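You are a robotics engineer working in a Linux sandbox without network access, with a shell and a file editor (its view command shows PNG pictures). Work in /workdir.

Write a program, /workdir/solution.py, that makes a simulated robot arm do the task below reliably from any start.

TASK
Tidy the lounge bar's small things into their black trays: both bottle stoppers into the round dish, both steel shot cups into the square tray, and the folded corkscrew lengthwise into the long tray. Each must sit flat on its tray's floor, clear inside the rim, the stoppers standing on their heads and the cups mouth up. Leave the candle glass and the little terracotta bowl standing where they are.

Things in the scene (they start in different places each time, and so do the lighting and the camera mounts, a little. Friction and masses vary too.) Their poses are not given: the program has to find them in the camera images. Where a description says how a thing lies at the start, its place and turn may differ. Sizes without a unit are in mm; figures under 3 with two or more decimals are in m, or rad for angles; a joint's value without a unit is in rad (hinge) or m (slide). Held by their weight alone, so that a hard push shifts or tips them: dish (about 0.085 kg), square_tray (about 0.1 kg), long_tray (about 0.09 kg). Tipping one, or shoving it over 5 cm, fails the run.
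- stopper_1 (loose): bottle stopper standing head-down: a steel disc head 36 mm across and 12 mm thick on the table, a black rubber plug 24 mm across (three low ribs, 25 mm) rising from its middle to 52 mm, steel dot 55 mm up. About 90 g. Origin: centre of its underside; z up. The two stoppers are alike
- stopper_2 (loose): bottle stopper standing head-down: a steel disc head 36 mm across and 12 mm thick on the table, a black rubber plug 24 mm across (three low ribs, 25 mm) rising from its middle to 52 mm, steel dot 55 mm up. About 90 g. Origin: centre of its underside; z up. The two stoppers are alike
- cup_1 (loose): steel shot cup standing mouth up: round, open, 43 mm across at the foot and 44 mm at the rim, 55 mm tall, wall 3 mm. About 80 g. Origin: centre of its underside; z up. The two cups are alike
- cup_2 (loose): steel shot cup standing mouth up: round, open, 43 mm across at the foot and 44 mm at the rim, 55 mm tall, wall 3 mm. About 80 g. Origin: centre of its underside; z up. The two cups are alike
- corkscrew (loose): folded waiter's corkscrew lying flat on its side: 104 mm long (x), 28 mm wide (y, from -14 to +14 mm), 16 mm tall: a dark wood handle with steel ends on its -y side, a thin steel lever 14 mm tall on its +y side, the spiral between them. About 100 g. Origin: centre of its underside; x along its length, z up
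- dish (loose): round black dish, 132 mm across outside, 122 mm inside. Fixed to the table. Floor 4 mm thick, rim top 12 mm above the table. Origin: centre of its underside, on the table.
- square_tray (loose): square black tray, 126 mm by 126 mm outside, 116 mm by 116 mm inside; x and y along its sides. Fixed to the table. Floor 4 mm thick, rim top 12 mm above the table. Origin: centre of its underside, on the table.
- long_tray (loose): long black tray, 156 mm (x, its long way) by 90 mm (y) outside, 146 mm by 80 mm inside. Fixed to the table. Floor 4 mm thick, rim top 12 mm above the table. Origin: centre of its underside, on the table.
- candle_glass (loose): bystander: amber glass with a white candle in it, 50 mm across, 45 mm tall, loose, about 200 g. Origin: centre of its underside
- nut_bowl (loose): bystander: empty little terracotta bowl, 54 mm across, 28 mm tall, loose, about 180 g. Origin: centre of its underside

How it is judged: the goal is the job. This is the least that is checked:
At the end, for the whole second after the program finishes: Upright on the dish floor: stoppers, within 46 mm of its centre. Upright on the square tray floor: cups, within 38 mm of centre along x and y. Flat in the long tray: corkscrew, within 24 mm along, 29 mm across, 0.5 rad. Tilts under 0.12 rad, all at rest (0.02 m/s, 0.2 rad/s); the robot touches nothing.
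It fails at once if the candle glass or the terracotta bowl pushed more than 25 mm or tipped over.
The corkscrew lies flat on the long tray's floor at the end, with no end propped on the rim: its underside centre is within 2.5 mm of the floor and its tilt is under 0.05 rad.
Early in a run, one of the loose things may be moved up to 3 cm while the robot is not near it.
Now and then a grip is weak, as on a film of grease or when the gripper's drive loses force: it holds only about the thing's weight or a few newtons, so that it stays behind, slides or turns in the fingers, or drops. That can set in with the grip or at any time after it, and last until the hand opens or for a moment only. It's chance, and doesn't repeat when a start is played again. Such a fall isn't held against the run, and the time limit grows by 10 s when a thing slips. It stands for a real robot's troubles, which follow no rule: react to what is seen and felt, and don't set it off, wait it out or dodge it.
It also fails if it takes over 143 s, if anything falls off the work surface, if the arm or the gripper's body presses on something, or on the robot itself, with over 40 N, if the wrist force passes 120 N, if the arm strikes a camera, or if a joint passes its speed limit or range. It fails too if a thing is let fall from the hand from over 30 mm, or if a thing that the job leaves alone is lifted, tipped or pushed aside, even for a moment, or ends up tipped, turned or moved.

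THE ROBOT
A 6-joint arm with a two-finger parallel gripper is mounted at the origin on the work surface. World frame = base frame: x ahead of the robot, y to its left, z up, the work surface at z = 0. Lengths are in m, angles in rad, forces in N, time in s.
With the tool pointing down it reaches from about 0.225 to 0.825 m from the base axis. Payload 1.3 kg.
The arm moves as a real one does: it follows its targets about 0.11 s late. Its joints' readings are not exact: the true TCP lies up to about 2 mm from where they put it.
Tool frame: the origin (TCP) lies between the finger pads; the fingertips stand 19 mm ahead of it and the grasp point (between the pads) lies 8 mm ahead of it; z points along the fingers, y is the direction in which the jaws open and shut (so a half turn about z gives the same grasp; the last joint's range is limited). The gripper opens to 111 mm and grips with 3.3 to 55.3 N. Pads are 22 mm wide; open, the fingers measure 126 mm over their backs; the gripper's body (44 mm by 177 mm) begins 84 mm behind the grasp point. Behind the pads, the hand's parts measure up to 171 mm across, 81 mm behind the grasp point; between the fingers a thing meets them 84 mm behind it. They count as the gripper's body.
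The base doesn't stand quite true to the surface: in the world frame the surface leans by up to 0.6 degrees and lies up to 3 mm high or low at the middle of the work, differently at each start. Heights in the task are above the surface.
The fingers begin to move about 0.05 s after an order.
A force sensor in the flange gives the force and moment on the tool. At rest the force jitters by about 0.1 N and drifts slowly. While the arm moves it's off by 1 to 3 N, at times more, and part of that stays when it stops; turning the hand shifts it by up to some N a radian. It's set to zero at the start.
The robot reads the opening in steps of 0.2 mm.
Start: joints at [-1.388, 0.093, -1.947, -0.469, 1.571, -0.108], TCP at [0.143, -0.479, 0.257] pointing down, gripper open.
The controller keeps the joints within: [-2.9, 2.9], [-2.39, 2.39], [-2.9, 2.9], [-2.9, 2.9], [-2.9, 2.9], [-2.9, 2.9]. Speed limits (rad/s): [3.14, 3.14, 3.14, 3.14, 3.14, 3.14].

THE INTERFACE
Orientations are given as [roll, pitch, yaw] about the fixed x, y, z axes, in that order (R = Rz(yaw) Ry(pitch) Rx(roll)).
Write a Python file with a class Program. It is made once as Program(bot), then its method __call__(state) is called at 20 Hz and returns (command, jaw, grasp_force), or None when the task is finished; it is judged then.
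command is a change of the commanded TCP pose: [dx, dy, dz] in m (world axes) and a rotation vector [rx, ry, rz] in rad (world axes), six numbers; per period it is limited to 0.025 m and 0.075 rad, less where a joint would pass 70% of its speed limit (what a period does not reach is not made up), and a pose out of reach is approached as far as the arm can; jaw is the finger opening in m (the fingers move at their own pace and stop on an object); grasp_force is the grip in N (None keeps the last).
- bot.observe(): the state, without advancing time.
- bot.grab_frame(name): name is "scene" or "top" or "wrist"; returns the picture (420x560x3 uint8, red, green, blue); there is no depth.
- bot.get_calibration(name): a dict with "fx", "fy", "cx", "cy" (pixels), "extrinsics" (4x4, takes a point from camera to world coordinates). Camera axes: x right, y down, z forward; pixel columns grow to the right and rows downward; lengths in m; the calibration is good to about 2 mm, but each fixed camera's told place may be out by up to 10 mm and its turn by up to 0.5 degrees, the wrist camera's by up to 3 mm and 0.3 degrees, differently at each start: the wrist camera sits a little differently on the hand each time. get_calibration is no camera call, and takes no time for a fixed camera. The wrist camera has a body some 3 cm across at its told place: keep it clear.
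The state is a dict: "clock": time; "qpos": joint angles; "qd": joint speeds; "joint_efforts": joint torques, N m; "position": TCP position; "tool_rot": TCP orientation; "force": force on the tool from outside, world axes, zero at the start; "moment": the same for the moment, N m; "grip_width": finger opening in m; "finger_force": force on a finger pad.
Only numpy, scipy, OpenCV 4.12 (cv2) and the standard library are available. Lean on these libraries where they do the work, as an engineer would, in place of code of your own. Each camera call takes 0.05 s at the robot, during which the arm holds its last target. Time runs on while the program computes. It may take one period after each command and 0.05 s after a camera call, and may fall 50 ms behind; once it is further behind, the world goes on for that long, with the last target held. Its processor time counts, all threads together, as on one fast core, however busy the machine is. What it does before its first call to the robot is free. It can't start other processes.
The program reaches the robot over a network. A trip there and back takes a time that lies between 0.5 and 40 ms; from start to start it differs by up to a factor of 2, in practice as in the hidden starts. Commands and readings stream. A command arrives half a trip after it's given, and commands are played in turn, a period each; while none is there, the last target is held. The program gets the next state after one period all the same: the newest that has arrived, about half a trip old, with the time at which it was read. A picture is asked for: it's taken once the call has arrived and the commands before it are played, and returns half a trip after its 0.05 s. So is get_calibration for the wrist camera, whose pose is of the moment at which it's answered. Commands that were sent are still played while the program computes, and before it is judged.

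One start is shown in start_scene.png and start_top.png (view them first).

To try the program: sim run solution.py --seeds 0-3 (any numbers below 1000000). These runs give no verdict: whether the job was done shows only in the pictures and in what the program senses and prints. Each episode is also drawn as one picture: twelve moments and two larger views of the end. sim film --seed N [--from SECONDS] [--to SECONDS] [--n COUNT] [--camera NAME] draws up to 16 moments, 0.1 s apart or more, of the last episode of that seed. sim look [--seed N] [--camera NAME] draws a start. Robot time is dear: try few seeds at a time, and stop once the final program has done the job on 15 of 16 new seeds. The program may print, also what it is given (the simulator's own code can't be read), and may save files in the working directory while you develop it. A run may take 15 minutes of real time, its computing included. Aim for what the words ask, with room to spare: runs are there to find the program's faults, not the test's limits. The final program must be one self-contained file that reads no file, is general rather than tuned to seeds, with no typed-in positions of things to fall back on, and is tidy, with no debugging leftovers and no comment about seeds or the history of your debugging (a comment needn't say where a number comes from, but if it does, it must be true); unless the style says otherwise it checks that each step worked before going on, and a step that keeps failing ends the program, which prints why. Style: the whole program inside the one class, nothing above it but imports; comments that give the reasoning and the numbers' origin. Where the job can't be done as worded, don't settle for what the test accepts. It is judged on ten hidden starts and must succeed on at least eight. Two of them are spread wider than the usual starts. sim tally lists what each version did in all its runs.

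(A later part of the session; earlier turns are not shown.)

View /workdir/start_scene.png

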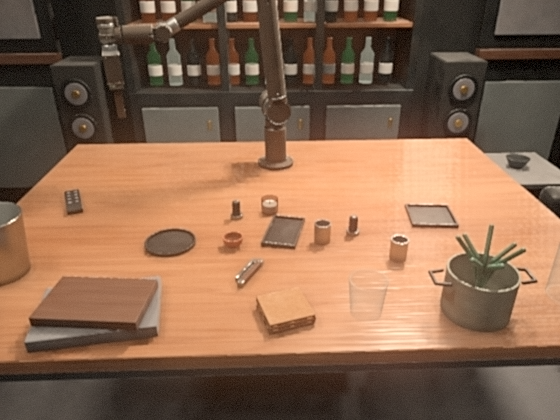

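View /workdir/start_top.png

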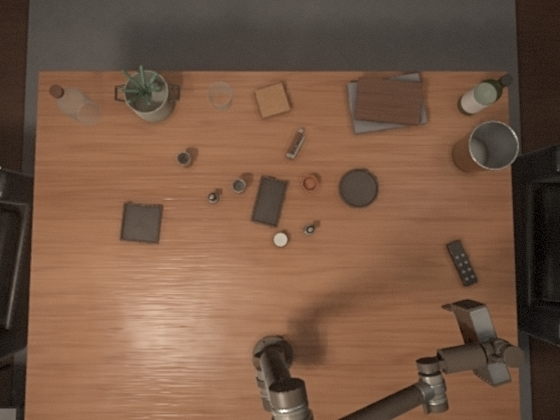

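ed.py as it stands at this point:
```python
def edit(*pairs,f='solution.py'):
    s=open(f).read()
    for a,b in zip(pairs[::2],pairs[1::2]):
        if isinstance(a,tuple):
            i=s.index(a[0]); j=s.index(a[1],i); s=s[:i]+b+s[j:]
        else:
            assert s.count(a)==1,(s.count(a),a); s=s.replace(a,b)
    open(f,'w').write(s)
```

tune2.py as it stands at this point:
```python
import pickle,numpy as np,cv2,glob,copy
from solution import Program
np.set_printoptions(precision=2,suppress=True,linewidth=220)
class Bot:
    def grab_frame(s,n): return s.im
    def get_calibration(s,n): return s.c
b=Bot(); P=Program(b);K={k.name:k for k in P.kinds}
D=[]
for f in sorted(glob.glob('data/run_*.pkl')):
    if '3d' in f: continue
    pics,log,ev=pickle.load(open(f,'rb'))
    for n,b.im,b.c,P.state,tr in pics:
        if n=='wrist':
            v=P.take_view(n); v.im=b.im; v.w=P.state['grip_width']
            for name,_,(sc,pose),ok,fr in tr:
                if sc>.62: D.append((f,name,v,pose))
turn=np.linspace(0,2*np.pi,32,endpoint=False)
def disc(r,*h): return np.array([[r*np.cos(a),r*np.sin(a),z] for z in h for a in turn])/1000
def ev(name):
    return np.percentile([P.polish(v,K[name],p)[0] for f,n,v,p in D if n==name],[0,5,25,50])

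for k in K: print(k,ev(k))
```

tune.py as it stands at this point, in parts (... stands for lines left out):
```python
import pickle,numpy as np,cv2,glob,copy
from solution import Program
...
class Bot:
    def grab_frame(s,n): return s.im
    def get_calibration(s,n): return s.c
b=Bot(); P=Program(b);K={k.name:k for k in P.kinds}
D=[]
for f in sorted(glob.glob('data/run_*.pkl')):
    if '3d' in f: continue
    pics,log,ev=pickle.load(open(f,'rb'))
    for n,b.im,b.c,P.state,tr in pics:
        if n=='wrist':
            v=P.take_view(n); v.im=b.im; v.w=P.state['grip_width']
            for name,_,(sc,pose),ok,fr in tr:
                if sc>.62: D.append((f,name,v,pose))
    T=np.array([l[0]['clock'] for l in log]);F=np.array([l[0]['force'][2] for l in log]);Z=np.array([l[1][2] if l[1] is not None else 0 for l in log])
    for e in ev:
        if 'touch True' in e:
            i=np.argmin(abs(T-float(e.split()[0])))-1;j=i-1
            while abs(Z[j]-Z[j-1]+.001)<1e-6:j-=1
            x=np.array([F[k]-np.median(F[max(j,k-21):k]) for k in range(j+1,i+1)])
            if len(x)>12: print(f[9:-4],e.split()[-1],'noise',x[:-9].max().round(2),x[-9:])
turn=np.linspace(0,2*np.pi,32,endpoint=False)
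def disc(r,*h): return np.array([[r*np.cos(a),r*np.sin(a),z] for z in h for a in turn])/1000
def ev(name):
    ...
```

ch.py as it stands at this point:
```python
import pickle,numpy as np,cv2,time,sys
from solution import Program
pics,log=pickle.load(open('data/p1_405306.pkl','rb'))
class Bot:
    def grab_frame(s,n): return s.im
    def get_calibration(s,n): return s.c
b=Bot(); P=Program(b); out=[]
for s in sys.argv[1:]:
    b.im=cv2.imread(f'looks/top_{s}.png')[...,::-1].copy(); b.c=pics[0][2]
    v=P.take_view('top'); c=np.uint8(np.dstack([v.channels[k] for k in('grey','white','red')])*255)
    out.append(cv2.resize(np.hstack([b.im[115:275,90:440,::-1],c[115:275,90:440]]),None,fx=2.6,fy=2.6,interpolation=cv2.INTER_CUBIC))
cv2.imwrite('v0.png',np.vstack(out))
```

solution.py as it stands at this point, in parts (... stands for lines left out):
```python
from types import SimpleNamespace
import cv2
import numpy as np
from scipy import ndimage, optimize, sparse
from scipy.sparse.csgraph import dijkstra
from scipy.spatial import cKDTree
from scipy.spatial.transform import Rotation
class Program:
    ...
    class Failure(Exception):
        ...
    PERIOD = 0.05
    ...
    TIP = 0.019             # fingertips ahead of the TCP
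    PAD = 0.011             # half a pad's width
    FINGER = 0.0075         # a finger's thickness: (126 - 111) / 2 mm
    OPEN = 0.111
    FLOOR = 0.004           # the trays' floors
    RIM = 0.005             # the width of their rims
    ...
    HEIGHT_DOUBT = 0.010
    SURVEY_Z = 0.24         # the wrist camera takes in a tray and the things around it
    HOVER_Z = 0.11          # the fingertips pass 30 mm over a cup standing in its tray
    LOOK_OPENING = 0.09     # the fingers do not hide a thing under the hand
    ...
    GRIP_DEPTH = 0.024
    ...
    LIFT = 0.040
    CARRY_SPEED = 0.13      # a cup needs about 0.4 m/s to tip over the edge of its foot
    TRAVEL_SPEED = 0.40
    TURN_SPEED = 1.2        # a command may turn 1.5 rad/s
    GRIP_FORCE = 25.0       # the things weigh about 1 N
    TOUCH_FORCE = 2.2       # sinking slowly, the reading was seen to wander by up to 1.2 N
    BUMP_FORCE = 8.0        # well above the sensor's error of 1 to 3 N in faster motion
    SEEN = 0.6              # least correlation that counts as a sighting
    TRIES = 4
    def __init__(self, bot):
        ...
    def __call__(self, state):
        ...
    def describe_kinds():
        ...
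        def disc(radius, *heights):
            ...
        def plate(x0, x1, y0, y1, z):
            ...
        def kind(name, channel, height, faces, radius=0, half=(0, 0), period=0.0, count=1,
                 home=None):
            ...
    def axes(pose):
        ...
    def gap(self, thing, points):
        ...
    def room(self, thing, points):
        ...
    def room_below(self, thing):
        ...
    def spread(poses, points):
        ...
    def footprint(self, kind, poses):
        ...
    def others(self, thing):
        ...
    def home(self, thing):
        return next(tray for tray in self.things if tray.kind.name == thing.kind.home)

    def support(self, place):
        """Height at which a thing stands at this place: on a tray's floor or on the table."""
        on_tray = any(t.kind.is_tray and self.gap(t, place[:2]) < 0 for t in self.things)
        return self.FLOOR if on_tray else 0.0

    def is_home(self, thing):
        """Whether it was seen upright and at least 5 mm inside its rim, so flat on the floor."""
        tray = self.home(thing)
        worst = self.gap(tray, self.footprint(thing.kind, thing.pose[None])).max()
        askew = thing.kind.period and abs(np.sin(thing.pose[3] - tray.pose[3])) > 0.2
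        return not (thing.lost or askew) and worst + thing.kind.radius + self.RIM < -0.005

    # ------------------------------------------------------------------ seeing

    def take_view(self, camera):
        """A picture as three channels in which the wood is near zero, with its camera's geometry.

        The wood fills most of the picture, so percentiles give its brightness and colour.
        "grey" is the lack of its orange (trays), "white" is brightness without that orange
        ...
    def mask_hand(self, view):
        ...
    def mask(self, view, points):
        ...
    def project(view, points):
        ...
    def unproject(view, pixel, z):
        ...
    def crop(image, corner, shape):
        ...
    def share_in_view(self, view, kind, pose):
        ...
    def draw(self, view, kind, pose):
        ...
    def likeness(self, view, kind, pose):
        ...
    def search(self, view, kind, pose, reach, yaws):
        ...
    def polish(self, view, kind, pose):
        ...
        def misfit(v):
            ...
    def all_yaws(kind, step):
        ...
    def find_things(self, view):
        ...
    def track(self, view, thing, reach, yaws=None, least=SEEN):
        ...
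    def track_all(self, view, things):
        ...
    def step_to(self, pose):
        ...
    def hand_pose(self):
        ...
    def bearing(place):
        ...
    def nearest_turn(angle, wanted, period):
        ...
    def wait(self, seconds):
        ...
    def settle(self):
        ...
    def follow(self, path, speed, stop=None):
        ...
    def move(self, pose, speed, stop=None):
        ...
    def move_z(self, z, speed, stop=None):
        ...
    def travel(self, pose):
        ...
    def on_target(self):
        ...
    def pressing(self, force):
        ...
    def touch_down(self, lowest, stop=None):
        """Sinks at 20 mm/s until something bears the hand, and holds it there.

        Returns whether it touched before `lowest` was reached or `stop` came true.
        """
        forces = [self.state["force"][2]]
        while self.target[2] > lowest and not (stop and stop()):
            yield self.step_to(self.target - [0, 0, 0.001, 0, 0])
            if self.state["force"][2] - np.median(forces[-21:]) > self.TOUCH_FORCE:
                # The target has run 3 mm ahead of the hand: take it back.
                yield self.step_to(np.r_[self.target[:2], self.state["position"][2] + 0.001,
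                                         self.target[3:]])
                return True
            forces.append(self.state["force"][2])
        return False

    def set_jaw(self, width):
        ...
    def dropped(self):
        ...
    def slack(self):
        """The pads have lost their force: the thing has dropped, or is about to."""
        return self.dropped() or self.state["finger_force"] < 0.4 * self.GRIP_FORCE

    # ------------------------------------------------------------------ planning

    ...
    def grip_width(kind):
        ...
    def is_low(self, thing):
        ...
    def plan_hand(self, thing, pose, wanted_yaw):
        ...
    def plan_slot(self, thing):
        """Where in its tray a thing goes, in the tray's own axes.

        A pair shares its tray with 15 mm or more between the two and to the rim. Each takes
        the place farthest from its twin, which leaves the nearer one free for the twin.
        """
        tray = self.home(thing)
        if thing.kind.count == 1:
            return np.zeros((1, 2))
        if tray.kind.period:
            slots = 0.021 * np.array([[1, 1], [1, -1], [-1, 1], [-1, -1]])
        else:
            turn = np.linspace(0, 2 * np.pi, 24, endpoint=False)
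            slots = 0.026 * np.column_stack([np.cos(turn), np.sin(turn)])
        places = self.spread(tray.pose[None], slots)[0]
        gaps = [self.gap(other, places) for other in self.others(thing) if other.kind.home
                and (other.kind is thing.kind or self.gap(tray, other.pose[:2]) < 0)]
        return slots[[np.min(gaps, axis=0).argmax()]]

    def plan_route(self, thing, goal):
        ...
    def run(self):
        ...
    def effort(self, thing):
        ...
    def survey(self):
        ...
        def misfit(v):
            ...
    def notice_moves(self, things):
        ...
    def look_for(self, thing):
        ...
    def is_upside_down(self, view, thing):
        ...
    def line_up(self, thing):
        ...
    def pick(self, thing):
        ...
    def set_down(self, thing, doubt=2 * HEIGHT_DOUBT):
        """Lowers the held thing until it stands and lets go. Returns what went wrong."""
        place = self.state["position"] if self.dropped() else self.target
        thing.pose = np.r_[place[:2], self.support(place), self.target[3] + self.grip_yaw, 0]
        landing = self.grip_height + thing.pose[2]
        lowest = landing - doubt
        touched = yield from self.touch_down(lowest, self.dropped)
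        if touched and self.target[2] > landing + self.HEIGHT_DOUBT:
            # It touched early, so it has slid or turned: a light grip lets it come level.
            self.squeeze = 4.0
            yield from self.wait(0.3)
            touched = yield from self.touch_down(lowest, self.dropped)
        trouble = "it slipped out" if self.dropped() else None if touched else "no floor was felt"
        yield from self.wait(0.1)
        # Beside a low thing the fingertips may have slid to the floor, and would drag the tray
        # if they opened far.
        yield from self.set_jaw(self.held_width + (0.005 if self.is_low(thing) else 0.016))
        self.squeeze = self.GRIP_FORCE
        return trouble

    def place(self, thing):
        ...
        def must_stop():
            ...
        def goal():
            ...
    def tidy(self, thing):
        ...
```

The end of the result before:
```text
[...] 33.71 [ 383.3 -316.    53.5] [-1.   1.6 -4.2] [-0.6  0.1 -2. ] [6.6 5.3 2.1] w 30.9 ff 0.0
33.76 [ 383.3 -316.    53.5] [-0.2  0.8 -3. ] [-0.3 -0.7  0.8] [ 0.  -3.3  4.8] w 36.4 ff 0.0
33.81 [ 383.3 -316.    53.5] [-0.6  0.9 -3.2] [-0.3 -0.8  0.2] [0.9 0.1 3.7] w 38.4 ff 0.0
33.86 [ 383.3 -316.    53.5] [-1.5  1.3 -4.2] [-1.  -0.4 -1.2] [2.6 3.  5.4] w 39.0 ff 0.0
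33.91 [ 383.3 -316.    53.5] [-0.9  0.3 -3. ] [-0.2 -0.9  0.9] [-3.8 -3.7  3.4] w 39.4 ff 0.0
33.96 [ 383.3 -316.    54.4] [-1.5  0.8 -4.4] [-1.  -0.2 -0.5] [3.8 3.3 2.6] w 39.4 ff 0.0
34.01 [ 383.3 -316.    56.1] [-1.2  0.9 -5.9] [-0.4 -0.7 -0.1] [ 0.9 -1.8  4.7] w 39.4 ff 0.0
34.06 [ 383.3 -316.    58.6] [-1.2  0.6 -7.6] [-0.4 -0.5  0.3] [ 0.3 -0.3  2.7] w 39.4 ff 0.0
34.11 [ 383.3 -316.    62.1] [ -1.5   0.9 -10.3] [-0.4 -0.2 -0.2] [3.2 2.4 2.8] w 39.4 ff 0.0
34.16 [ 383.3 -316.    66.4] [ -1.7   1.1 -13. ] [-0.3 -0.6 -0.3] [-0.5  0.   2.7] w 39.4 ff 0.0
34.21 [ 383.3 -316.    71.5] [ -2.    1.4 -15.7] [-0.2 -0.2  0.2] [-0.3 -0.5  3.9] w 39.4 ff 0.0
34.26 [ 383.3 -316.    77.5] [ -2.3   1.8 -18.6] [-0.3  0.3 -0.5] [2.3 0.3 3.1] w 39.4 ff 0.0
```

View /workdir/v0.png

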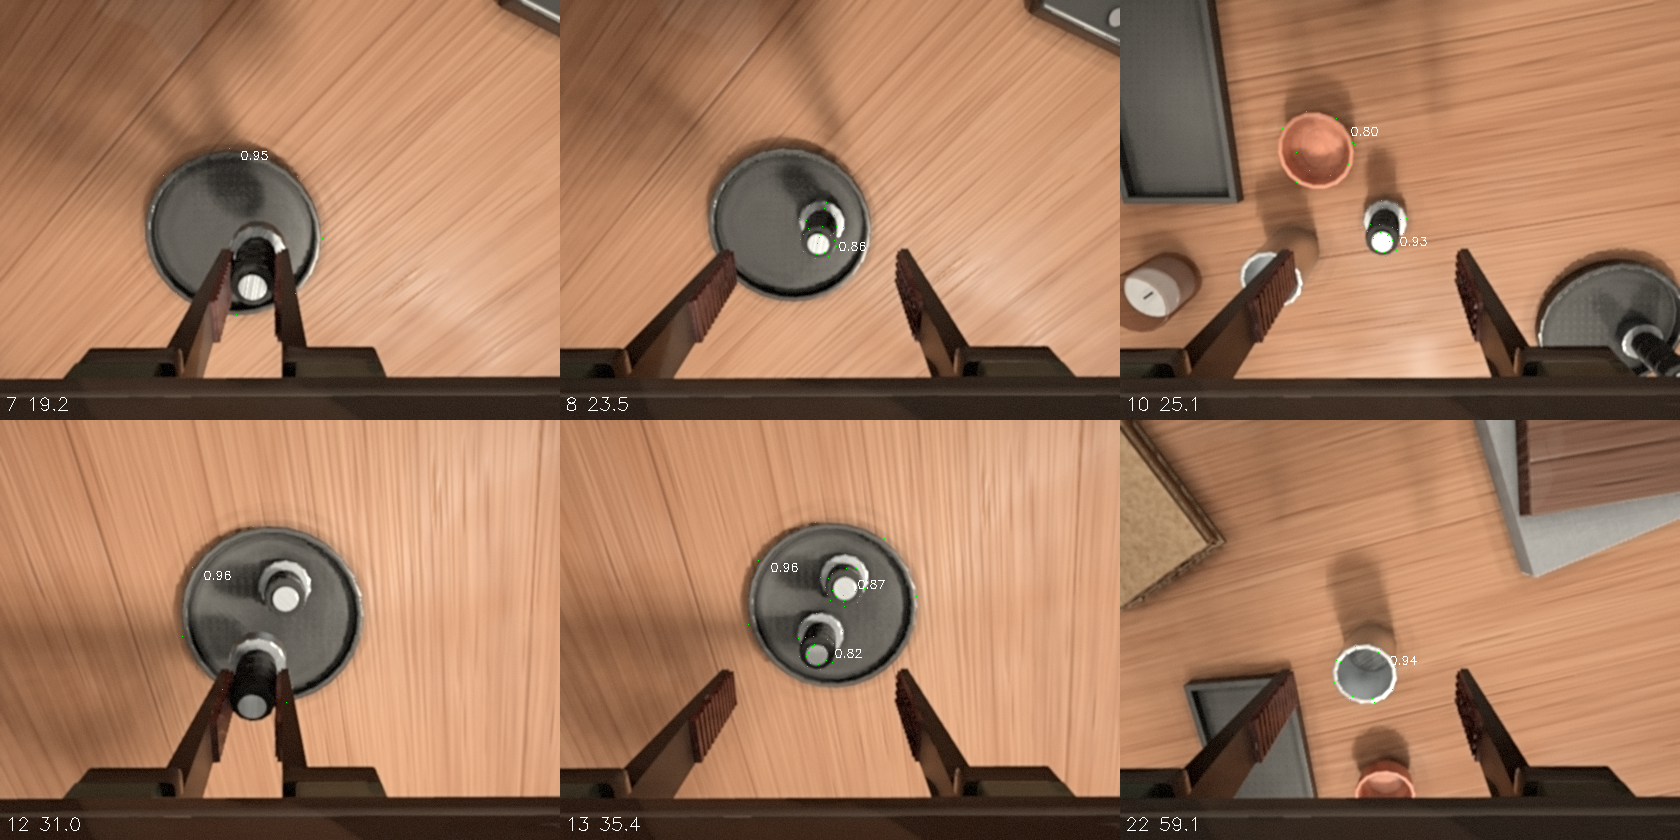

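```bash
cd /workdir; python3 - <<'E'
import pickle,glob,numpy as np
v=[]
for f in sorted(glob.glob('data/run_*.pkl')):
    pics,log,ev=pickle.load(open(f,'rb'))
    for e in ev:
        if 'touch True' in e and float(e.split()[-1])<.05:
            t=float(e.split()[0]); v.append(min(l[0]['finger_force'] for l in log if t-4.5<l[0]['clock']<t))
print(np.sort(v).round(1))
from ed import edit
edit("""            if self.state["force"][2] - np.median(forces[-21:]) > self.TOUCH_FORCE:
""","""            # For the first half second the arm may still be braking, which jolts the reading.
            limit = self.TOUCH_FORCE * (2 if len(forces) <= 10 else 1)
            if self.state["force"][2] - np.median(forces[-21:]) > limit:
""",
"""            # It touched early, so it has slid or turned: a light grip lets it come level.
            self.squeeze = 4.0
""","""            # It touched early, so it may have slid or turned: press on to be sure that it
            # stands. A light grip lets the corkscrew come level.
            if self.is_low(thing):
                self.squeeze = 5.0
""",
'''or is about to."""
        return self.dropped() or self.state["finger_force"] < 0.4 * self.GRIP_FORCE''','''or is about to.

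        Sound grips were seen to read 12 N or more, failing ones 7 N or less.
        """
        return self.dropped() or self.state["finger_force"] < 8.0''',
('    def is_home','    # ------------------------------------------------------------------ seeing'),'''    def slots(self, thing):
        """The places for a thing in its tray, in the tray's own axes.

        A pair in opposite places has 15 mm or more between the two and to the rim.
        """
        if thing.kind.count == 1:
            return np.zeros((1, 2))
        if self.home(thing).kind.period:
            return 0.021 * np.array([[1, 1], [1, -1], [-1, 1], [-1, -1]])
        turn = np.linspace(0, 2 * np.pi, 24, endpoint=False)
        return 0.026 * np.column_stack([np.cos(turn), np.sin(turn)])

    def is_home(self, thing):
        """Whether it was seen upright and at least 5 mm inside its rim, so flat on the floor.

        The corkscrew must also lie lengthwise, and one of a pair must leave its twin a place.
        """
        kind, tray = thing.kind, self.home(thing)
        edge = self.gap(tray, self.footprint(kind, thing.pose[None])).max() + kind.radius
        if thing.lost or edge > -self.RIM - 0.005:
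            return False
        if kind.count == 1:
            return abs(np.sin(thing.pose[3] - tray.pose[3])) < 0.2
        places = self.spread(tray.pose[None], self.slots(thing))
        return self.gap(thing, places).max() - kind.radius > 0.007

''',
('        """Where in its tray a thing goes','        places = self.spread(tray.pose[None], slots)'),'''        """The slot farthest from the thing's twin, and from anything else in the tray.

        The first of a pair thus leaves the nearer slot free, and the second goes opposite.
        """
        tray, slots = self.home(thing), self.slots(thing)
        if len(slots) == 1:
            return slots
''')
E
cat solution.py; awk 'length>100' solution.py
```

```text
[ 0.   0.   6.4  9.2 12.8 14.2 16.6 22.7 22.8 24.4 24.9 25.  25.  25.
 25.  25.  25.  25.  25.  25.  25.  25.  25.  25.  25.  25.  25.  25.
 25.  25.  25.  25.  25.  25.  25.  25.  25.  25.  25.  25.  25.  25.
 25.  25.  25.  25.  25.  25.  25.  25.  25.  25.  25.  25.  25.  25.
 25.  25.  25.  25.  25.  25.  25.  25.  25.  25.  25. ]
from types import SimpleNamespace

import cv2
import numpy as np
from scipy import ndimage, optimize, sparse
from scipy.sparse.csgraph import dijkstra
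from scipy.spatial import cKDTree
from scipy.spatial.transform import Rotation


class Program:
    """Puts the stoppers, the shot cups and the corkscrew into their trays.

    Things are found by drawing their models into a camera's view and moving the drawing
    until it correlates with the picture: roughly from the top camera, then exactly from the
    wrist. Each is carried low, slowly and around the others, so that a slip does little
    harm, is set down by touch, and counts as done only once it has been seen in its tray.

    A pose, of a thing or of the hand, is [x, y, z, yaw, pitch]; the hand points straight
    down at pitch 0. Units are m, rad, N and s. The steps are generators that yield one
    command a period.
    """

    class Failure(Exception):
        """A step that keeps failing; the message says why."""

    PERIOD = 0.05
    # Sizes from the task.
    TIP = 0.019             # fingertips ahead of the TCP
    PAD = 0.011             # half a pad's width
    FINGER = 0.0075         # a finger's thickness: (126 - 111) / 2 mm
    OPEN = 0.111
    FLOOR = 0.004           # the trays' floors
    RIM = 0.005             # the width of their rims
    # The surface may be 3 mm off, 5 mm more by its lean far out, and the TCP 2 mm.
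    HEIGHT_DOUBT = 0.010

    SURVEY_Z = 0.24         # the wrist camera takes in a tray and the things around it
    HOVER_Z = 0.11          # the fingertips pass 30 mm over a cup standing in its tray
    LOOK_OPENING = 0.09     # the fingers do not hide a thing under the hand
    # Cups and stoppers are held by their top 24 mm, above their centres of mass, so that
    # they hang upright even in a weak grip.
    GRIP_DEPTH = 0.024
    # Lifted by this much, a thing that slid down to the fingertips still clears a 12 mm rim,
    # and one that fell out is below the fingers and is not dragged over by them.
    LIFT = 0.040
    CARRY_SPEED = 0.13      # a cup needs about 0.4 m/s to tip over the edge of its foot
    TRAVEL_SPEED = 0.40
    TURN_SPEED = 1.2        # a command may turn 1.5 rad/s
    GRIP_FORCE = 25.0       # the things weigh about 1 N
    TOUCH_FORCE = 2.2       # sinking slowly, the reading was seen to wander by up to 1.2 N
    BUMP_FORCE = 8.0        # well above the sensor's error of 1 to 3 N in faster motion
    SEEN = 0.6              # least correlation that counts as a sighting
    TRIES = 4

    def __init__(self, bot):
        cv2.setNumThreads(1)
        self.bot = bot
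        self.kinds = self.describe_kinds()
        # Routes are planned on a 10 mm grid within reach; links of up to 23 mm give
        # sixteen headings.
        grid = np.mgrid[0.05:0.82:0.01, -0.75:0.75:0.01].reshape(2, -1).T
        self.grid = grid[(np.hypot(*grid.T) > 0.25) & (np.hypot(*grid.T) < 0.81)]
        self.links = cKDTree(self.grid).query_pairs(0.023, output_type="ndarray").T
        self.things = []
        self.top_correction = np.eye(4)
        self.state = None
        self.target = None
        self.jaw = self.OPEN
        self.squeeze = self.GRIP_FORCE
        self.held_width = None
        self.grip_height = None     # of the TCP, were the held thing standing on the table
        self.grip_yaw = None        # of the held thing in the hand
        self.steps = self.run()

    def __call__(self, state):
        self.state = state
        try:
            command = next(self.steps, None)
        except self.Failure as why:
            print("Stopped:", why)
            return None
        return None if command is None else (command, self.jaw, self.squeeze)

    # ------------------------------------------------------------------ the things

    @staticmethod
    def describe_kinds():
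        """Each kind's outline (a box with half sides `half`, grown by `radius`) and looks.

        `faces` are convex patches, painted in order, with their shades in one channel of
        `take_view`. Steel walls mirror their surroundings, so only steel that faces up is
        drawn. Sizes are in mm here. Outlines are the task's; the shades and the sizes of the
        steel, wax and terracotta faces were matched to wrist pictures.
        """
        turn = np.linspace(0, 2 * np.pi, 32, endpoint=False)

        def disc(radius, *heights):
            return np.array([[radius * np.cos(a), radius * np.sin(a), z]
                             for z in heights for a in turn]) / 1000

        def plate(x0, x1, y0, y1, z):
            return np.array([[x, y, z] for x in (x0, x1) for y in (y0, y1)]) / 1000

        def kind(name, channel, height, faces, radius=0, half=(0, 0), period=0.0, count=1,
                 home=None):
            return SimpleNamespace(
                name=name, channel=channel, height=height / 1000, faces=faces,
                radius=radius / 1000, half=np.array(half) / 1000, period=period, count=count,
                home=home, is_tray=channel == "grey")

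        return [
            kind("dish", "grey", 12, [(disc(66, 12), 1)], radius=66),
            kind("square tray", "grey", 12, [(plate(-63, 63, -63, 63, 12), 1)],
                 half=(63, 63), period=np.pi / 2),
            kind("long tray", "grey", 12, [(plate(-78, 78, -45, 45, 12), 1)],
                 half=(78, 45), period=np.pi),
            kind("candle glass", "white", 45, [(disc(21, 31), 1)], radius=25),
            kind("bowl", "red", 28, [(np.r_[disc(27, 28), disc(22, 4)], 1)], radius=27),
            kind("cup", "white", 55, [(disc(21.5, 55), 1), (disc(18.5, 55), 0.5)],
                 radius=22, count=2, home="square tray"),
            kind("stopper", "white", 55,
                 [(disc(17.5, 12), 0.85), (disc(12, 12, 52), 0.1), (disc(7.2, 55), 1)],
                 radius=18, count=2, home="dish"),
            kind("corkscrew", "white", 16,
                 [(plate(-29, 35, 1.5, 7, 11), 0.5), (plate(-35, 47, 8, 14, 14), 1),
                  (plate(37, 50, -1, 11, 15), 1), (plate(-40, 40, -14, -1, 16), 0.2),
                  (plate(-52, -40, -14, -1, 16), 1), (plate(40, 52, -14, -1, 16), 1)],
                 half=(52, 14), period=2 * np.pi, home="long tray"),
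        ]

    @staticmethod
    def axes(pose):
        """Rotation matrix of a thing's pose."""
        return Rotation.from_euler("ZY", pose[3:]).as_matrix()

    def gap(self, thing, points):
        """Distance of points (x, y) from a thing's outline, negative inside it."""
        local = (points - thing.pose[:2]) @ self.axes(thing.pose)[:2, :2]
        over = np.abs(local) - thing.kind.half
        return (np.linalg.norm(np.maximum(over, 0), axis=-1)
                + np.minimum(over.max(axis=-1), 0) - thing.kind.radius)

    def room(self, thing, points):
        """As `gap`, but of a tray only the rim is in the way."""
        gaps = self.gap(thing, points)
        return np.abs(gaps + self.RIM / 2) - self.RIM / 2 if thing.kind.is_tray else gaps

    def room_below(self, thing):
        """Free space around the held thing, were it set down where the hand is."""
        points = self.footprint(thing.kind, self.target[None])
        return min(self.room(o, points).min() for o in self.others(thing)) - thing.kind.radius

    @staticmethod
    def spread(poses, points):
        """Where points (x, y) of a moving frame lie at each of its poses."""
        placed = (points @ [1, 1j]) * np.exp(1j * poses[:, 3:4])
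        return np.stack([placed.real, placed.imag], axis=-1) + poses[:, None, :2]

    def footprint(self, kind, poses):
        """Points that, grown by the kind's radius, cover its outline at each pose."""
        return self.spread(poses, np.mgrid[-1:1:9j, -1:1:2j].reshape(2, -1).T * kind.half)

    def others(self, thing):
        return [other for other in self.things if other is not thing]

    def home(self, thing):
        return next(tray for tray in self.things if tray.kind.name == thing.kind.home)

    def support(self, place):
        """Height at which a thing stands at this place: on a tray's floor or on the table."""
        on_tray = any(t.kind.is_tray and self.gap(t, place[:2]) < 0 for t in self.things)
        return self.FLOOR if on_tray else 0.0

    def slots(self, thing):
        """The places for a thing in its tray, in the tray's own axes.

        A pair in opposite places has 15 mm or more between the two and to the rim.
        """
        if thing.kind.count == 1:
            return np.zeros((1, 2))
        if self.home(thing).kind.period:
            return 0.021 * np.array([[1, 1], [1, -1], [-1, 1], [-1, -1]])
        turn = np.linspace(0, 2 * np.pi, 24, endpoint=False)
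        return 0.026 * np.column_stack([np.cos(turn), np.sin(turn)])

    def is_home(self, thing):
        """Whether it was seen upright and at least 5 mm inside its rim, so flat on the floor.

        The corkscrew must also lie lengthwise, and one of a pair must leave its twin a place.
        """
        kind, tray = thing.kind, self.home(thing)
        edge = self.gap(tray, self.footprint(kind, thing.pose[None])).max() + kind.radius
        if thing.lost or edge > -self.RIM - 0.005:
            return False
        if kind.count == 1:
            return abs(np.sin(thing.pose[3] - tray.pose[3])) < 0.2
        places = self.spread(tray.pose[None], self.slots(thing))
        return self.gap(thing, places).max() - kind.radius > 0.007

    # ------------------------------------------------------------------ seeing

    def take_view(self, camera):
        """A picture as three channels in which the wood is near zero, with its camera's geometry.

        The wood fills most of the picture, so percentiles give its brightness and colour.
        "grey" is the lack of its orange (trays), "white" is brightness without that orange
        (steel and wax) and "red" is a hue redder than the wood's (terracotta).
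        """
        picture = self.bot.grab_frame(camera)
        lens = self.bot.get_calibration(camera)
        r, g, b = cv2.split(picture.astype(np.float32))
        wood_r, wood_orange, wood_red = (np.percentile(c[80:340:6, 60:500:6], 70)
                                         for c in (r, r - b, r - g))
        orange = np.maximum(r - b, 0) / wood_orange
        channels = {
            "grey": (0.85 - orange) / 0.6,
            "white": (b - orange * (wood_r - wood_orange)) / wood_r,
            "red": (r - g - orange * wood_red) / (0.12 * (r + 30)),
        }
        view = SimpleNamespace(
            channels={name: np.clip(c, 0, 1).astype(np.float32) for name, c in channels.items()},
            focal=np.array([lens["fx"], lens["fy"]]), centre=np.array([lens["cx"], lens["cy"]]),
            frame=np.array(lens["extrinsics"]), clear=np.ones(r.shape, np.uint8))
        if camera == "top":
            view.frame = self.top_correction @ view.frame
        else:
            self.mask_hand(view)
        return view

    def mask_hand(self, view):
        """Leaves out the gripper's body (below row 345 of a wrist picture) and its fingers."""
        view.clear[345:] = 0
        hand = Rotation.from_euler("xyz", self.state["tool_rot"])
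        inner = self.state["grip_width"] / 2
        for side in (-1, 1):
            finger = [[x, side * (inner + y), z] for x in (-0.014, 0.014)
                      for y in (-0.002, 0.010) for z in (-0.076, self.TIP)]
            self.mask(view, hand.apply(finger) + self.state["position"])

    def mask(self, view, points):
        outline = cv2.convexHull(self.project(view, points).astype(np.int32))
        cv2.fillConvexPoly(view.clear, outline, 0)

    @staticmethod
    def project(view, points):
        seen = (points - view.frame[:3, 3]) @ view.frame[:3, :3]
        return seen[..., :2] / np.maximum(seen[..., 2:], 0.02) * view.focal + view.centre

    @staticmethod
    def unproject(view, pixel, z):
        ray = view.frame[:3, :3] @ np.append((pixel - view.centre) / view.focal, 1)
        return view.frame[:3, 3] + ray * (z - view.frame[2, 3]) / ray[2]

    @staticmethod
    def crop(image, corner, shape):
        """A window of the image, zero where it hangs over the edge."""
        shift = np.float32([[1, 0, -corner[0]], [0, 1, -corner[1]]])
        return cv2.warpAffine(image, shift, (int(shape[1]), int(shape[0])),
                              flags=cv2.INTER_NEAREST)

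    def share_in_view(self, view, kind, pose):
        points = np.vstack([face for face, _ in kind.faces]) @ self.axes(pose).T + pose[:3]
        pixels = self.project(view, points)
        return ndimage.map_coordinates(view.clear, pixels.T[::-1], order=0).mean()

    def draw(self, view, kind, pose):
        """The model as the camera would see it, with 6 px around it.

        Returns its shades, the share of each pixel that shows the ground, the pixels worth
        comparing (the model and a border of 3 px) and the drawing's corner in the picture.
        It is painted three times as large and shrunk, so that it moves by parts of a pixel.
        """
        axes = self.axes(pose)
        faces = [np.clip(self.project(view, face @ axes.T + pose[:3]), -200, 760)
                 for face, _ in kind.faces]
        pixels = np.vstack(faces)
        corner = np.floor(pixels.min(axis=0)) - 6
        width, height = (np.ceil(pixels.max(axis=0)) + 7 - corner).astype(int)
        canvas = np.zeros((3 * height, 3 * width, 2), np.uint8)
        for face, (_, shade) in zip(faces, kind.faces):
            outline = cv2.convexHull(np.int32(((face - corner) * 3 + 1) * 16))
            cv2.fillConvexPoly(canvas, outline, (255 * shade, 255), shift=4)
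        canvas = cv2.resize(canvas, (width, height), interpolation=cv2.INTER_AREA)
        shades, cover = cv2.split(cv2.GaussianBlur(np.float32(canvas) / 255, (5, 5), 0.7))
        return shades, 1 - cover, cv2.dilate(np.uint8(cover > 0.05), np.ones((7, 7))), corner

    def likeness(self, view, kind, pose):
        """Correlation of picture and model. A noise floor of 0.04 keeps the grain from scoring."""
        shades, ground, used, corner = self.draw(view, kind, pose)
        used = (used & self.crop(view.clear, corner, used.shape)) > 0
        seen = self.crop(view.channels[kind.channel], corner, used.shape)[used]
        shades, ground = shades[used], ground[used]
        if min((ground > 0.9).sum(), (ground < 0.5).sum()) < 10:
            return 0.0
        if kind.channel == "white":
            # A tray's floor or a glare is paler than rubber: draw the ground as pale as it is.
            shades += ground * min(np.median(seen[ground > 0.9]) / (seen.max() + 0.01), 0.6)
        cov = np.cov(shades, seen)
< truncated lines 305-569 >
...lay + y)] for side in (-1, 1)
                 for x in (-self.PAD, 0, self.PAD) for y in (0, self.FINGER)]))
            room = np.full(len(yaws), 0.02)
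            for other in self.others(thing):
                if other.kind.height + self.HEIGHT_DOUBT > tips:
                    room = np.minimum(room, self.room(other, fingers).min(axis=1))
            # Room on both sides of a finger counts first; spare room and little turning next.
            merit = (np.minimum(room, play) + 0.3 * room - 0.1 * jut
                     - 0.001 * np.abs(yaws - wanted_yaw))
            options.append((merit.max(), yaws[merit.argmax()], width + 2 * play))
        return max(options)

    def plan_slot(self, thing):
        """The slot farthest from the thing's twin, and from anything else in the tray.

        The first of a pair thus leaves the nearer slot free, and the second goes opposite.
        """
        tray, slots = self.home(thing), self.slots(thing)
        if len(slots) == 1:
            return slots
        places = self.spread(tray.pose[None], slots)[0]
        gaps = [self.gap(other, places) for other in self.others(thing) if other.kind.home
                and (other.kind is thing.kind or self.gap(tray, other.pose[:2]) < 0)]
        return slots[[np.min(gaps, axis=0).argmax()]]

    def plan_route(self, thing, goal):
        """A path for the held thing: around the others, and over them only where it must."""
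        reach = np.linalg.norm(thing.kind.half) + thing.kind.radius
        tray = self.home(thing)
        cost = np.ones(len(self.grid))
        for other in self.others(thing):
            gaps = self.gap(other, self.grid) - reach
            if not other.kind.is_tray:
                cost += 20 * np.maximum(1 - gaps / 0.045, 0) ** 2
            elif other is not tray:
                # A thing that fell on a rim might topple, so other trays are skirted too.
                cost += 2 * np.clip(1 - gaps / 0.015, 0, 1)
        a, b = self.links
        weights = np.linalg.norm(self.grid[a] - self.grid[b], axis=1) * (cost[a] + cost[b])
        first, last = (np.linalg.norm(self.grid - end[:2], axis=1).argmin()
                       for end in (self.target, goal))
        _, towards = dijkstra(sparse.csr_matrix((weights, (a, b)), shape=(len(cost),) * 2),
                              directed=False, indices=last, return_predecessors=True)
        nodes = [first]
        while nodes[-1] != last:
            nodes.append(towards[nodes[-1]])
        line = np.vstack([[self.target[:2]] * 3, self.grid[nodes[1:-1]], [goal[:2]] * 3])
        line = ndimage.uniform_filter1d(line, 3, axis=0, mode="nearest")
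        run = np.r_[0, np.cumsum(np.linalg.norm(np.diff(line, axis=0), axis=1) + 1e-9)]
        even = np.linspace(0, run[-1], 120)
        path = np.linspace(self.target, goal, len(even))
        path[:, 0], path[:, 1] = (np.interp(even, run, column) for column in line.T)
        # Whatever it passes within 8 mm of, it clears by 20 mm, climbing at 2 in 1 for that.
        rise = np.zeros(len(even))
        for other in self.others(thing):
            gaps = self.gap(other, self.footprint(thing.kind, path)).min(axis=1)
            above = other.pose[2] + other.kind.height + 0.02 - self.LIFT
            rise = np.maximum(rise, np.where(gaps - thing.kind.radius < 0.008, above, 0))
        path[:, 2] += (rise - 2 * np.abs(even - even[:, None])).max(axis=1)
        return np.vstack([self.target, path, goal])

    # ------------------------------------------------------------------ the job

    def run(self):
        yield from self.survey()
        while True:
            left = [thing for thing in self.things if thing.kind.home and not self.is_home(thing)]
            hopeful = [thing for thing in left if thing.tries < self.TRIES]
            if not hopeful:
                break
            thing = min(hopeful, key=self.effort)
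            thing.tries += 1
            trouble = yield from self.tidy(thing)
            if trouble:
                print(f"{thing.kind.name}, try {thing.tries}: {trouble}")
        if left:
            names = ", ".join(thing.kind.name for thing in left)
            raise self.Failure(f"not in its tray after {self.TRIES} tries: {names}")
        print("All five things were seen in their trays.")

    def effort(self, thing):
        """Near things with room around them go first; the corkscrew needs most room on its way."""
        merit, _, _ = self.plan_hand(thing, thing.pose, self.bearing(thing.pose))
        return (np.linalg.norm(thing.pose[:2] - self.target[:2]) - 100 * merit
                + 10 * thing.kind.half[0] + 5 * thing.lost)

    def survey(self):
        """Finds everything from the top, then measures it from the wrist, above each tray."""
        for _ in range(self.TRIES):
            self.things = []
            missing = self.find_things(self.take_view("top"))
            # The arm sags at the start; by the end of this wait it reads as its target.
            yield from self.wait(0.6)
            if not missing:
                break
        else:
            raise self.Failure("the top camera does not show: " + ", ".join(missing))
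        self.target = self.hand_pose()
        trays = [thing for thing in self.things if thing.kind.is_tray]
        rough = np.array([thing.pose for thing in self.things])
        measured = np.zeros(len(rough), bool)
        for tray in sorted(trays, key=lambda tray: self.bearing(tray.pose)):
            # Half a metre out is the middle of the arm's reach.
            yaw = self.bearing(tray.pose)
            radius = (np.hypot(*tray.pose[:2]) + 0.5) / 2 - 0.04
            yield from self.travel(
                np.array([radius * np.cos(yaw), radius * np.sin(yaw), self.SURVEY_Z, yaw, 0]))
            view = self.take_view("wrist")
            if not self.track(view, tray, 0.05):
                raise self.Failure(f"the wrist camera does not show the {tray.kind.name}")
            seen = [tray] + self.track_all(view, self.others(tray))
            measured |= [any(thing is one for one in seen) for thing in self.things]
        # The top camera's told pose may put things 20 mm out. A soft loss lets a thing that
        # was moved meanwhile drop out of the fit of its shift and turn.
        exact = np.array([thing.pose[:2] for thing in self.things])[measured]

        def misfit(v):
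            moved = self.spread(np.array([[v[0], v[1], 0, v[2]]]), rough[measured, :2])[0]
            return (moved - exact).ravel()

        x, y, yaw = optimize.least_squares(misfit, np.zeros(3), loss="soft_l1", f_scale=0.002).x
        self.top_correction[:3] = np.c_[self.axes([0, 0, 0, yaw, 0]), [x, y, 0]]
        for thing, known in zip(self.things, measured):
            if not known:
                thing.pose[:3] = self.top_correction[:3] @ np.r_[thing.pose[:3], 1]

    def notice_moves(self, things):
        """Takes from the top camera any shift beyond its own error of a few millimetres.

        A thing that fits worse than at the start is taken to be hidden by the arm.
        """
        view = self.take_view("top")
        for thing in things:
            before = thing.pose
            if not (thing.kind.home and (thing.lost or self.is_home(thing))):
                self.track(view, thing, 0.04, least=max(thing.top_score - 0.07, 0.75))
                if np.linalg.norm(thing.pose[:2] - before[:2]) < 0.009:
                    thing.pose = before

    def look_for(self, thing):
        """Measures the thing under the hand, and its neighbours. Returns whether it is there.

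        If it is not plainly where it was expected, the hand backs off for a wider look.
        """
        view = self.take_view("wrist")
        yaws = self.all_yaws(thing.kind, 0.13)
        thing.lost = not self.track(view, thing, 0.045, least=0.78 if thing.kind.period else 0.68)
        if thing.lost:
            self.jaw = self.OPEN
            yield from self.travel(np.r_[self.target[:2], self.SURVEY_Z, self.target[3:]])
            view = self.take_view("wrist")
            if not self.track(view, thing, 0.045, yaws, least=0.75):
                self.track(view, thing, 0.13, yaws)
        self.track_all(view, self.others(thing))
        if thing.kind.period and not thing.lost and self.is_upside_down(view, thing):
            thing.lost = True
        return not thing.lost

    def is_upside_down(self, view, thing):
        """A corkscrew that has fallen on its other side looks like its mirror image."""
        mirrored = SimpleNamespace(**vars(thing.kind))
        mirrored.faces = [(face * [1, -1, 1], shade) for face, shade in thing.kind.faces]
        _, pose = self.search(view, mirrored, thing.pose, 0.03, thing.pose[3] + np.r_[0, np.pi])
        return self.polish(view, mirrored, pose)[0] > self.polish(view, thing.kind, thing.pose)[0]

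    def line_up(self, thing):
        """Hovers over the thing, ready to grip, until a look from there confirms its place."""
        self.notice_moves(self.things)
        for _ in range(3):
            _, yaw, _ = self.plan_hand(thing, thing.pose, self.bearing(thing.pose))
            self.jaw = self.LOOK_OPENING
            yield from self.travel(np.r_[thing.pose[:2], self.HOVER_Z, yaw, 0])
            if not (yield from self.look_for(thing)):
                return False
            _, yaw, opening = self.plan_hand(thing, thing.pose, yaw)
            above = np.r_[thing.pose[:2], self.HOVER_Z, yaw, 0]
            if np.linalg.norm(above[:2] - self.target[:2]) < 0.015:
                self.jaw = opening
                yield from self.move(above, 0.2)
                return True
        return False

    def pick(self, thing):
        """Grips and lifts the thing under the hand. Returns what went wrong, if anything."""
        opening = self.jaw
        tips = thing.kind.height - self.GRIP_DEPTH
        z = thing.pose[2] + self.TIP + max(tips, self.HEIGHT_DOUBT + 0.003)
        if (yield from self.move_z(z, 0.08, self.pressing(self.BUMP_FORCE))):
            return "the fingers met something on the way down"
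        yield from self.settle()
        if self.is_low(thing):
            # The corkscrew is little taller than the doubt about the table's height, so the
            # fingertips feel for the table and grip 4 mm above it.
            if not (yield from self.touch_down(self.TIP - self.HEIGHT_DOUBT - 0.008)):
                return "the fingers did not find the table"
            # Friction in the joints swallows a small step back: go well up and come down again.
            table = self.state["position"][2]
            yield from self.move_z(table + 0.012, 0.08)
            yield from self.wait(0.15)
            yield from self.move_z(table + 0.004, 0.03)
            yield from self.settle()
        yield from self.set_jaw(0.0)
        self.held_width = self.state["grip_width"]
        if abs(self.held_width - self.grip_width(thing.kind)) > 0.004:
            yield from self.set_jaw(opening)
            return f"the fingers closed to {self.held_width * 1000:.0f} mm"
        self.grip_height = self.state["position"][2] - thing.pose[2]
        self.grip_yaw = thing.pose[3] - self.target[3]
        if not (yield from self.move_z(self.grip_height + self.LIFT, 0.08, self.slack)):
            yield from self.settle()
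        if self.slack():
            yield from self.set_down(thing, doubt=0.0)
            return "the grip gave way in the lift"
        return None

    def set_down(self, thing, doubt=2 * HEIGHT_DOUBT):
        """Lowers the held thing until it stands and lets go. Returns what went wrong."""
        place = self.state["position"] if self.dropped() else self.target
        thing.pose = np.r_[place[:2], self.support(place), self.target[3] + self.grip_yaw, 0]
        landing = self.grip_height + thing.pose[2]
        lowest = landing - doubt
        touched = yield from self.touch_down(lowest, self.dropped)
        if touched and self.target[2] > landing + self.HEIGHT_DOUBT:
            # It touched early, so it may have slid or turned: press on to be sure that it
            # stands. A light grip lets the corkscrew come level.
            if self.is_low(thing):
                self.squeeze = 5.0
            yield from self.wait(0.3)
            touched = yield from self.touch_down(lowest, self.dropped)
        trouble = "it slipped out" if self.dropped() else None if touched else "no floor was felt"
        yield from self.wait(0.1)
        # Beside a low thing the fingertips may have slid to the floor, and would drag the tray
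        # if they opened far.
        yield from self.set_jaw(self.held_width + (0.005 if self.is_low(thing) else 0.016))
        self.squeeze = self.GRIP_FORCE
        return trouble

    def place(self, thing):
        """Carries the held thing to its tray and sets it down. Returns what went wrong."""
        self.notice_moves(self.others(thing))
        tray, slot = self.home(thing), self.plan_slot(thing)
        height = self.target[2]

        def must_stop():
            # A failing grip is put down at the first place where the thing can stand flat.
            return self.dropped() or (self.slack() and self.room_below(thing) > 0.014)

        def goal():
            pose = np.r_[self.spread(tray.pose[None], slot)[0, 0], height, tray.pose[3:]]
            straight = self.target[3] - self.bearing(self.target) + self.bearing(pose)
            _, pose[3], _ = self.plan_hand(thing, pose, straight)
            return pose

        route = self.plan_route(thing, goal())
        if not (yield from self.follow(route, self.CARRY_SPEED, must_stop)):
            yield from self.settle()
        if self.slack():
            yield from self.set_down(thing)
            return "the grip gave way in the carry"
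        # A last look at the tray, past the held thing, in case it has been moved.
        view = self.take_view("wrist")
        half = thing.kind.half + thing.kind.radius + 0.004
        box = np.mgrid[-1:1:2j, -1:1:2j, 0:1:2j].reshape(3, -1).T * [*half, thing.kind.height]
        self.mask(view, box @ self.axes(self.target).T + [*self.target[:2], self.LIFT])
        self.track(view, tray, 0, least=0.8)
        yield from self.move(goal(), 0.06, self.dropped)
        return (yield from self.set_down(thing))

    def tidy(self, thing):
        """One try at putting a thing in its tray. Returns what went wrong, if anything."""
        if not (yield from self.line_up(thing)):
            return "it is not to be seen the right way up"
        if self.is_home(thing):
            return None
        trouble = (yield from self.pick(thing)) or (yield from self.place(thing))
        yield from self.move_z(self.HOVER_Z, 0.12)
        self.jaw = self.LOOK_OPENING
        yield from self.travel(np.r_[thing.pose[:2], self.HOVER_Z, self.target[3], 0])
        yield from self.look_for(thing)
        return trouble or (None if self.is_home(thing) else "it is not clear inside the rim")
```

```bash
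cd /workdir; python3 - <<'E'
import pickle,glob,numpy as np
np.set_printoptions(linewidth=200)
for f in sorted(glob.glob('data/run_*.pkl')):
    pics,log,ev=pickle.load(open(f,'rb'))
    for e in ev:
        if 'touch True' in e and float(e.split()[-1])<.05:
            t=float(e.split()[0]); v=np.array([l[0]['finger_force'] for l in log if t-4.5<l[0]['clock']<t])
            if 0<v.min()<17: print(f,e,v.round().astype(int))
from ed import edit
edit(("            view = self.take_view(\"wrist\")\n            if not self.track(view, tray, 0.05)","        # The top camera's told"),
'''            seen = self.track_all(self.take_view("wrist"), self.things)
            measured |= [any(thing is one for one in seen) for thing in self.things]
        if measured.sum() < 3:
            raise self.Failure("the wrist camera does not show what the top camera did")
''',
"""        # Whatever it passes within 8 mm of, it clears by 20 mm, climbing at 2 in 1 for that.
""","""        # Whatever it passes within 16 mm of, it clears by 20 mm, climbing at 2 in 1 for that.
        # Only to its twin may it come closer, as their places in the tray demand.
""",
"""            rise = np.maximum(rise, np.where(gaps - thing.kind.radius < 0.008, above, 0))
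""","""            berth = 0.007 if other.kind is thing.kind and self.is_home(other) else 0.016
            rise = np.maximum(rise, np.where(gaps - thing.kind.radius < berth, above, 0))
""")
E
cat > route.py <<'E'
import pickle,numpy as np,cv2,os,copy
from solution import Program
from multiprocessing import Pool
pics,log=pickle.load(open('data/p1_405306.pkl','rb'))
class Bot:
    def grab_frame(s,n): return s.im
    def get_calibration(s,n): return s.c
def one(s):
    b=Bot(); P=Program(b); b.im=cv2.imread(f'looks/top_{s}.png')[...,::-1].copy(); b.c=pics[0][2]
    P.find_things(P.take_view('top')); rng=np.random.default_rng(s); out=[]
    t=P.things[rng.integers(10)];p0=t.pose.copy()
    for k in range(20):
        a=rng.uniform(0,7);t.pose=p0+[.03*np.cos(a),.03*np.sin(a),0,0,0];P.target=t.pose
        if P.room_below(t)>.005:break
    else: t.pose=p0
    P.target=np.array([.4,.3,.2,0,0])
    for k in range(5):
        t=min([t for t in P.things if t.kind.home and not P.is_home(t)],key=P.effort)
        m,yaw,_=P.plan_hand(t,t.pose,P.bearing(t.pose));P.target=np.r_[t.pose[:2],.04,yaw,0];tr=P.home(t)
        g=np.r_[P.spread(tr.pose[None],P.plan_slot(t))[0,0],.04,tr.pose[3:]]
        _,g[3],_=P.plan_hand(t,g,yaw-P.bearing(P.target)+P.bearing(g))
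        path=np.array([P.target.copy() for c in P.follow(P.plan_route(t,g),P.CARRY_SPEED)])
        fp=P.footprint(t.kind,path)
        cl=lambda o:np.maximum(P.gap(o,fp).min(1)-t.kind.radius,path[:,2]-o.pose[2]-o.kind.height).min()
        rim=sum(((P.room(o,fp).min(1)-t.kind.radius)<0).sum() for o in P.things if o.kind.is_tray)*.05
        out.append([min(cl(o) for o in P.things if o.kind.name in('bowl','candle glass')),min(cl(o) for o in P.others(t) if o.kind.home),path[:,2].max(),len(path)*.05,rim,np.hypot(*path[:,:2].T).max(),np.hypot(*path[:,:2].T).min(),np.abs(path[:,3]-P.bearing(path.T)).max(),m,np.abs(path[-1]-g).max()])
        t.pose=np.r_[g[:2],.004,g[3],0]; assert P.is_home(t)
    return out
R=np.vstack(Pool(4).map(one,range(80)));np.set_printoptions(precision=3,suppress=True)
for n,c in zip('bystander others zmax time rimtime rmax rmin relyaw merit enderr'.split(),R.T):print(n,np.percentile(c,[0,2,10,50,90,98,100]))
E
OMP_NUM_THREADS=1 python3 route.py
```

```text
data/run_105.pkl  33.67 touch True [0.3806 0.3703 0.0532] 0.0236 [14 14 14 14 14 14 14 14 14 14 14 14 14 14 14 14 14 14 14 14 14 14 14 14 14 14 14 14 14 14 14 14 14 14 14 14 14 14 14 14 14 14 14 14 14 14 14 14 14 14 14 14 14 14 14 14 14 14 14 14 14 14 14 14 14 14
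 14 14 14 14 14 14 14 14 14 14 14 14 14 14 14 14 14 14 14 14 14 14 14]
data/run_106.pkl  22.19 touch True [ 0.6138 -0.348   0.059 ] 0.0232 [25 25 25 25 25 25 25 25 25 25 25 25 25 25 25 25 25 25 25 25 25 25 25 25 25 25 25 25 25 25 25 25 25 25 25 25 25 25 25 25 25 19  9 25 25 25 25 25 25 25 25 25 25 25 25 25 25 25 25 25 25 25 25 25 25 25
 25 25 25 25 25 25 25 25 25 25 25 25 25 25 25 25 25 25 25 25 25 25]
data/run_107.pkl  33.46 touch True [ 0.384  -0.3173  0.0525] 0.0234 [13 13 13 13 13 13 13 13 13 13 13 13 13 13 13 13 13 13 13 13 13 13 13 13 13 13 13 13 13 13 13 13 13 13 13 13 13 13 13 13 13 13 13 13 13 13 13 13 13 13 13 13 13 13 13 13 13 13 13 13 13 13 13 13 13 13
 13 13 13 13 13 13 13 13 13 13 13 13 13 13 13 13 13 13 13 13 13 25 25]
data/run_30.pkl  31.47 touch True [ 0.4893 -0.3525  0.0587] 0.0234 [25 25 25 25 25 25 25 25 25 19  6 25 25 25 25 25 25 25 25 25 25 25 25 25 25 25 25 25 25 25 25 25 25 25 25 25 25 25 25 25 25 25 25 25 25 25 25 25 25 25 25 25 25 25 25 25 25 25 25 25 25 25 25 25 25 25
 25 25 25 25 25 25 25 25 25 25 25 25 25 25 25 25 25 25 25 25 25 25 25]
data/run_74.pkl  23.48 touch True [ 0.3715 -0.4416  0.0583] 0.0424 [17 17 17 17 17 17 17 17 17 17 17 17 17 17 17 17 17 17 17 17 17 17 17 17 17 17 17 17 17 17 17 17 17 17 17 17 17 17 17 17 17 17 17 17 17 17 17 17 17 17 17 17 17 17 17 17 17 17 17 17 17 17 17 17 17 17
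 17 17 17 17 17 17 17 17 17 17 17 17 17 17 17 17 17 17 17 25 25 25]
bystander [0.009 0.028 0.035 0.047 0.125 0.18  0.265]
others [0.014 0.015 0.015 0.041 0.153 0.246 0.328]
zmax [0.04  0.04  0.04  0.04  0.04  0.04  0.064]
time [1.    1.15  1.495 2.95  5.9   6.701 7.4  ]
rimtime [0.05  0.149 0.3   0.35  0.5   0.7   1.35 ]
rmax [0.444 0.506 0.54  0.632 0.702 0.77  0.805]
rmin [0.25  0.292 0.335 0.479 0.6   0.656 0.698]
relyaw [0.001 0.003 0.013 0.393 1.178 1.429 1.538]
merit [0.007 0.016 0.017 0.018 0.018 0.018 0.018]
enderr [0. 0. 0. 0. 0. 0. 0.]
```

```bash
cd /workdir; python3 - <<'E'
from ed import edit
edit("""        cost = np.ones(len(self.grid))
        for other in self.others(thing):
            gaps = self.gap(other, self.grid) - reach
            if not other.kind.is_tray:
                cost += 20 * np.maximum(1 - gaps / 0.045, 0) ** 2
""","""
        def crowding(gaps):
            return 20 * np.maximum(1 - gaps / 0.045, 0) ** 2

        # The ends of the arm's reach count as walls: the bar's clutter stands at the outer one.
        radius = np.hypot(*self.grid.T)
        cost = 1 + crowding(np.minimum(radius - 0.26, 0.76 - reach - radius))
        for other in self.others(thing):
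            gaps = self.gap(other, self.grid) - reach
            if not other.kind.is_tray:
                cost += crowding(gaps)
""",
'''        """Lowers the held thing until it stands and lets go. Returns what went wrong."""''',
'''        """Lowers the held thing until it stands and lets go. Returns what went wrong.

        It sinks no more than `doubt` below where the floor is expected.
        """''')
E
OMP_NUM_THREADS=1 python3 route.py; awk 'length>100' solution.py; python3 -m pyflakes solution.py 2>/dev/null
for r in 2000-2001 2002-2003 2004-2005 2006-2007; do sim run solution.py --seeds $r > f_$r.txt & done; wait; cat f_200*.txt
```

```text
bystander [0.009 0.027 0.034 0.046 0.12  0.18  0.265]
others [0.014 0.015 0.015 0.041 0.151 0.238 0.328]
zmax [0.04  0.04  0.04  0.04  0.04  0.04  0.064]
time [1.    1.15  1.495 2.95  5.955 7.1   9.9  ]
rimtime [0.05  0.15  0.3   0.375 0.55  0.95  1.35 ]
rmax [0.444 0.506 0.541 0.631 0.692 0.711 0.73 ]
rmin [0.292 0.304 0.334 0.464 0.582 0.642 0.69 ]
relyaw [0.001 0.003 0.013 0.393 1.178 1.429 1.538]
merit [0.007 0.016 0.017 0.018 0.018 0.018 0.018]
enderr [0. 0. 0. 0. 0. 0. 0.]
seed 2000: ran (88.79 s, 4.18 s of it while the program computed)
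  peaks (forces smoothed over 0.04 s; joint_speed as a share of its limit): {'wrist_N': 10.96, 'joint_speed': 0.58}
  printed:
    All five things were seen in their trays.
seed 2001: ran (86.0 s, 4.34 s of it while the program computed)
  peaks (forces smoothed over 0.04 s; joint_speed as a share of its limit): {'wrist_N': 12.55, 'joint_speed': 0.28}
  printed:
    All five things were seen in their trays.
seed 2000 drawn, picture: /workdir/pics/film_20_2000.png
seed 2001 drawn, picture: /workdir/pics/film_20_2001.png
2 run
seed 2002: ran (77.66 s, 4.49 s of it while the program computed)
  peaks (forces smoothed over 0.04 s; joint_speed as a share of its limit): {'wrist_N': 11.74, 'joint_speed': 0.32}
  printed:
    All five things were seen in their trays.
seed 2003: ran (86.81 s, 4.16 s of it while the program computed)
  peaks (forces smoothed over 0.04 s; joint_speed as a share of its limit): {'wrist_N': 9.1, 'joint_speed': 0.42}
  printed:
    All five things were seen in their trays.
seed 2002 drawn, picture: /workdir/pics/film_25_2002.png
seed 2003 drawn, picture: /workdir/pics/film_25_2003.png
2 run
seed 2004: ran (89.26 s, 4.51 s of it while the program computed)
  peaks (forces smoothed over 0.04 s; joint_speed as a share of its limit): {'wrist_N': 19.86, 'joint_speed': 0.34}
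  printed:
    stopper, try 1: the grip gave way in the lift
    All five things were seen in their trays.
seed 2005: ran (77.69 s, 4.53 s of it while the program computed)
  peaks (forces smoothed over 0.04 s; joint_speed as a share of its limit): {'wrist_N': 11.45, 'joint_speed': 0.34}
  printed:
    All five things were seen in their trays.
seed 2004 drawn, picture: /workdir/pics/film_23_2004.png
seed 2005 drawn, picture: /workdir/pics/film_23_2005.png
2 run
seed 2006: ran (78.57 s, 4.67 s of it while the program computed)
  peaks (forces smoothed over 0.04 s; joint_speed as a share of its limit): {'wrist_N': 13.39, 'joint_speed': 0.4}
  printed:
    All five things were seen in their trays.
seed 2007: ran (97.85 s, 4.68 s of it while the program computed)
  peaks (forces smoothed over 0.04 s; joint_speed as a share of its limit): {'wrist_N': 11.4, 'joint_speed': 0.56}
  printed:
    cup, try 1: the grip gave way in the lift
    cup, try 2: the grip gave way in the lift
    All five things were seen in their trays.
seed 2006 drawn, picture: /workdir/pics/film_24_2006.png
seed 2007 drawn, picture: /workdir/pics/film_24_2007.png
2 run
```

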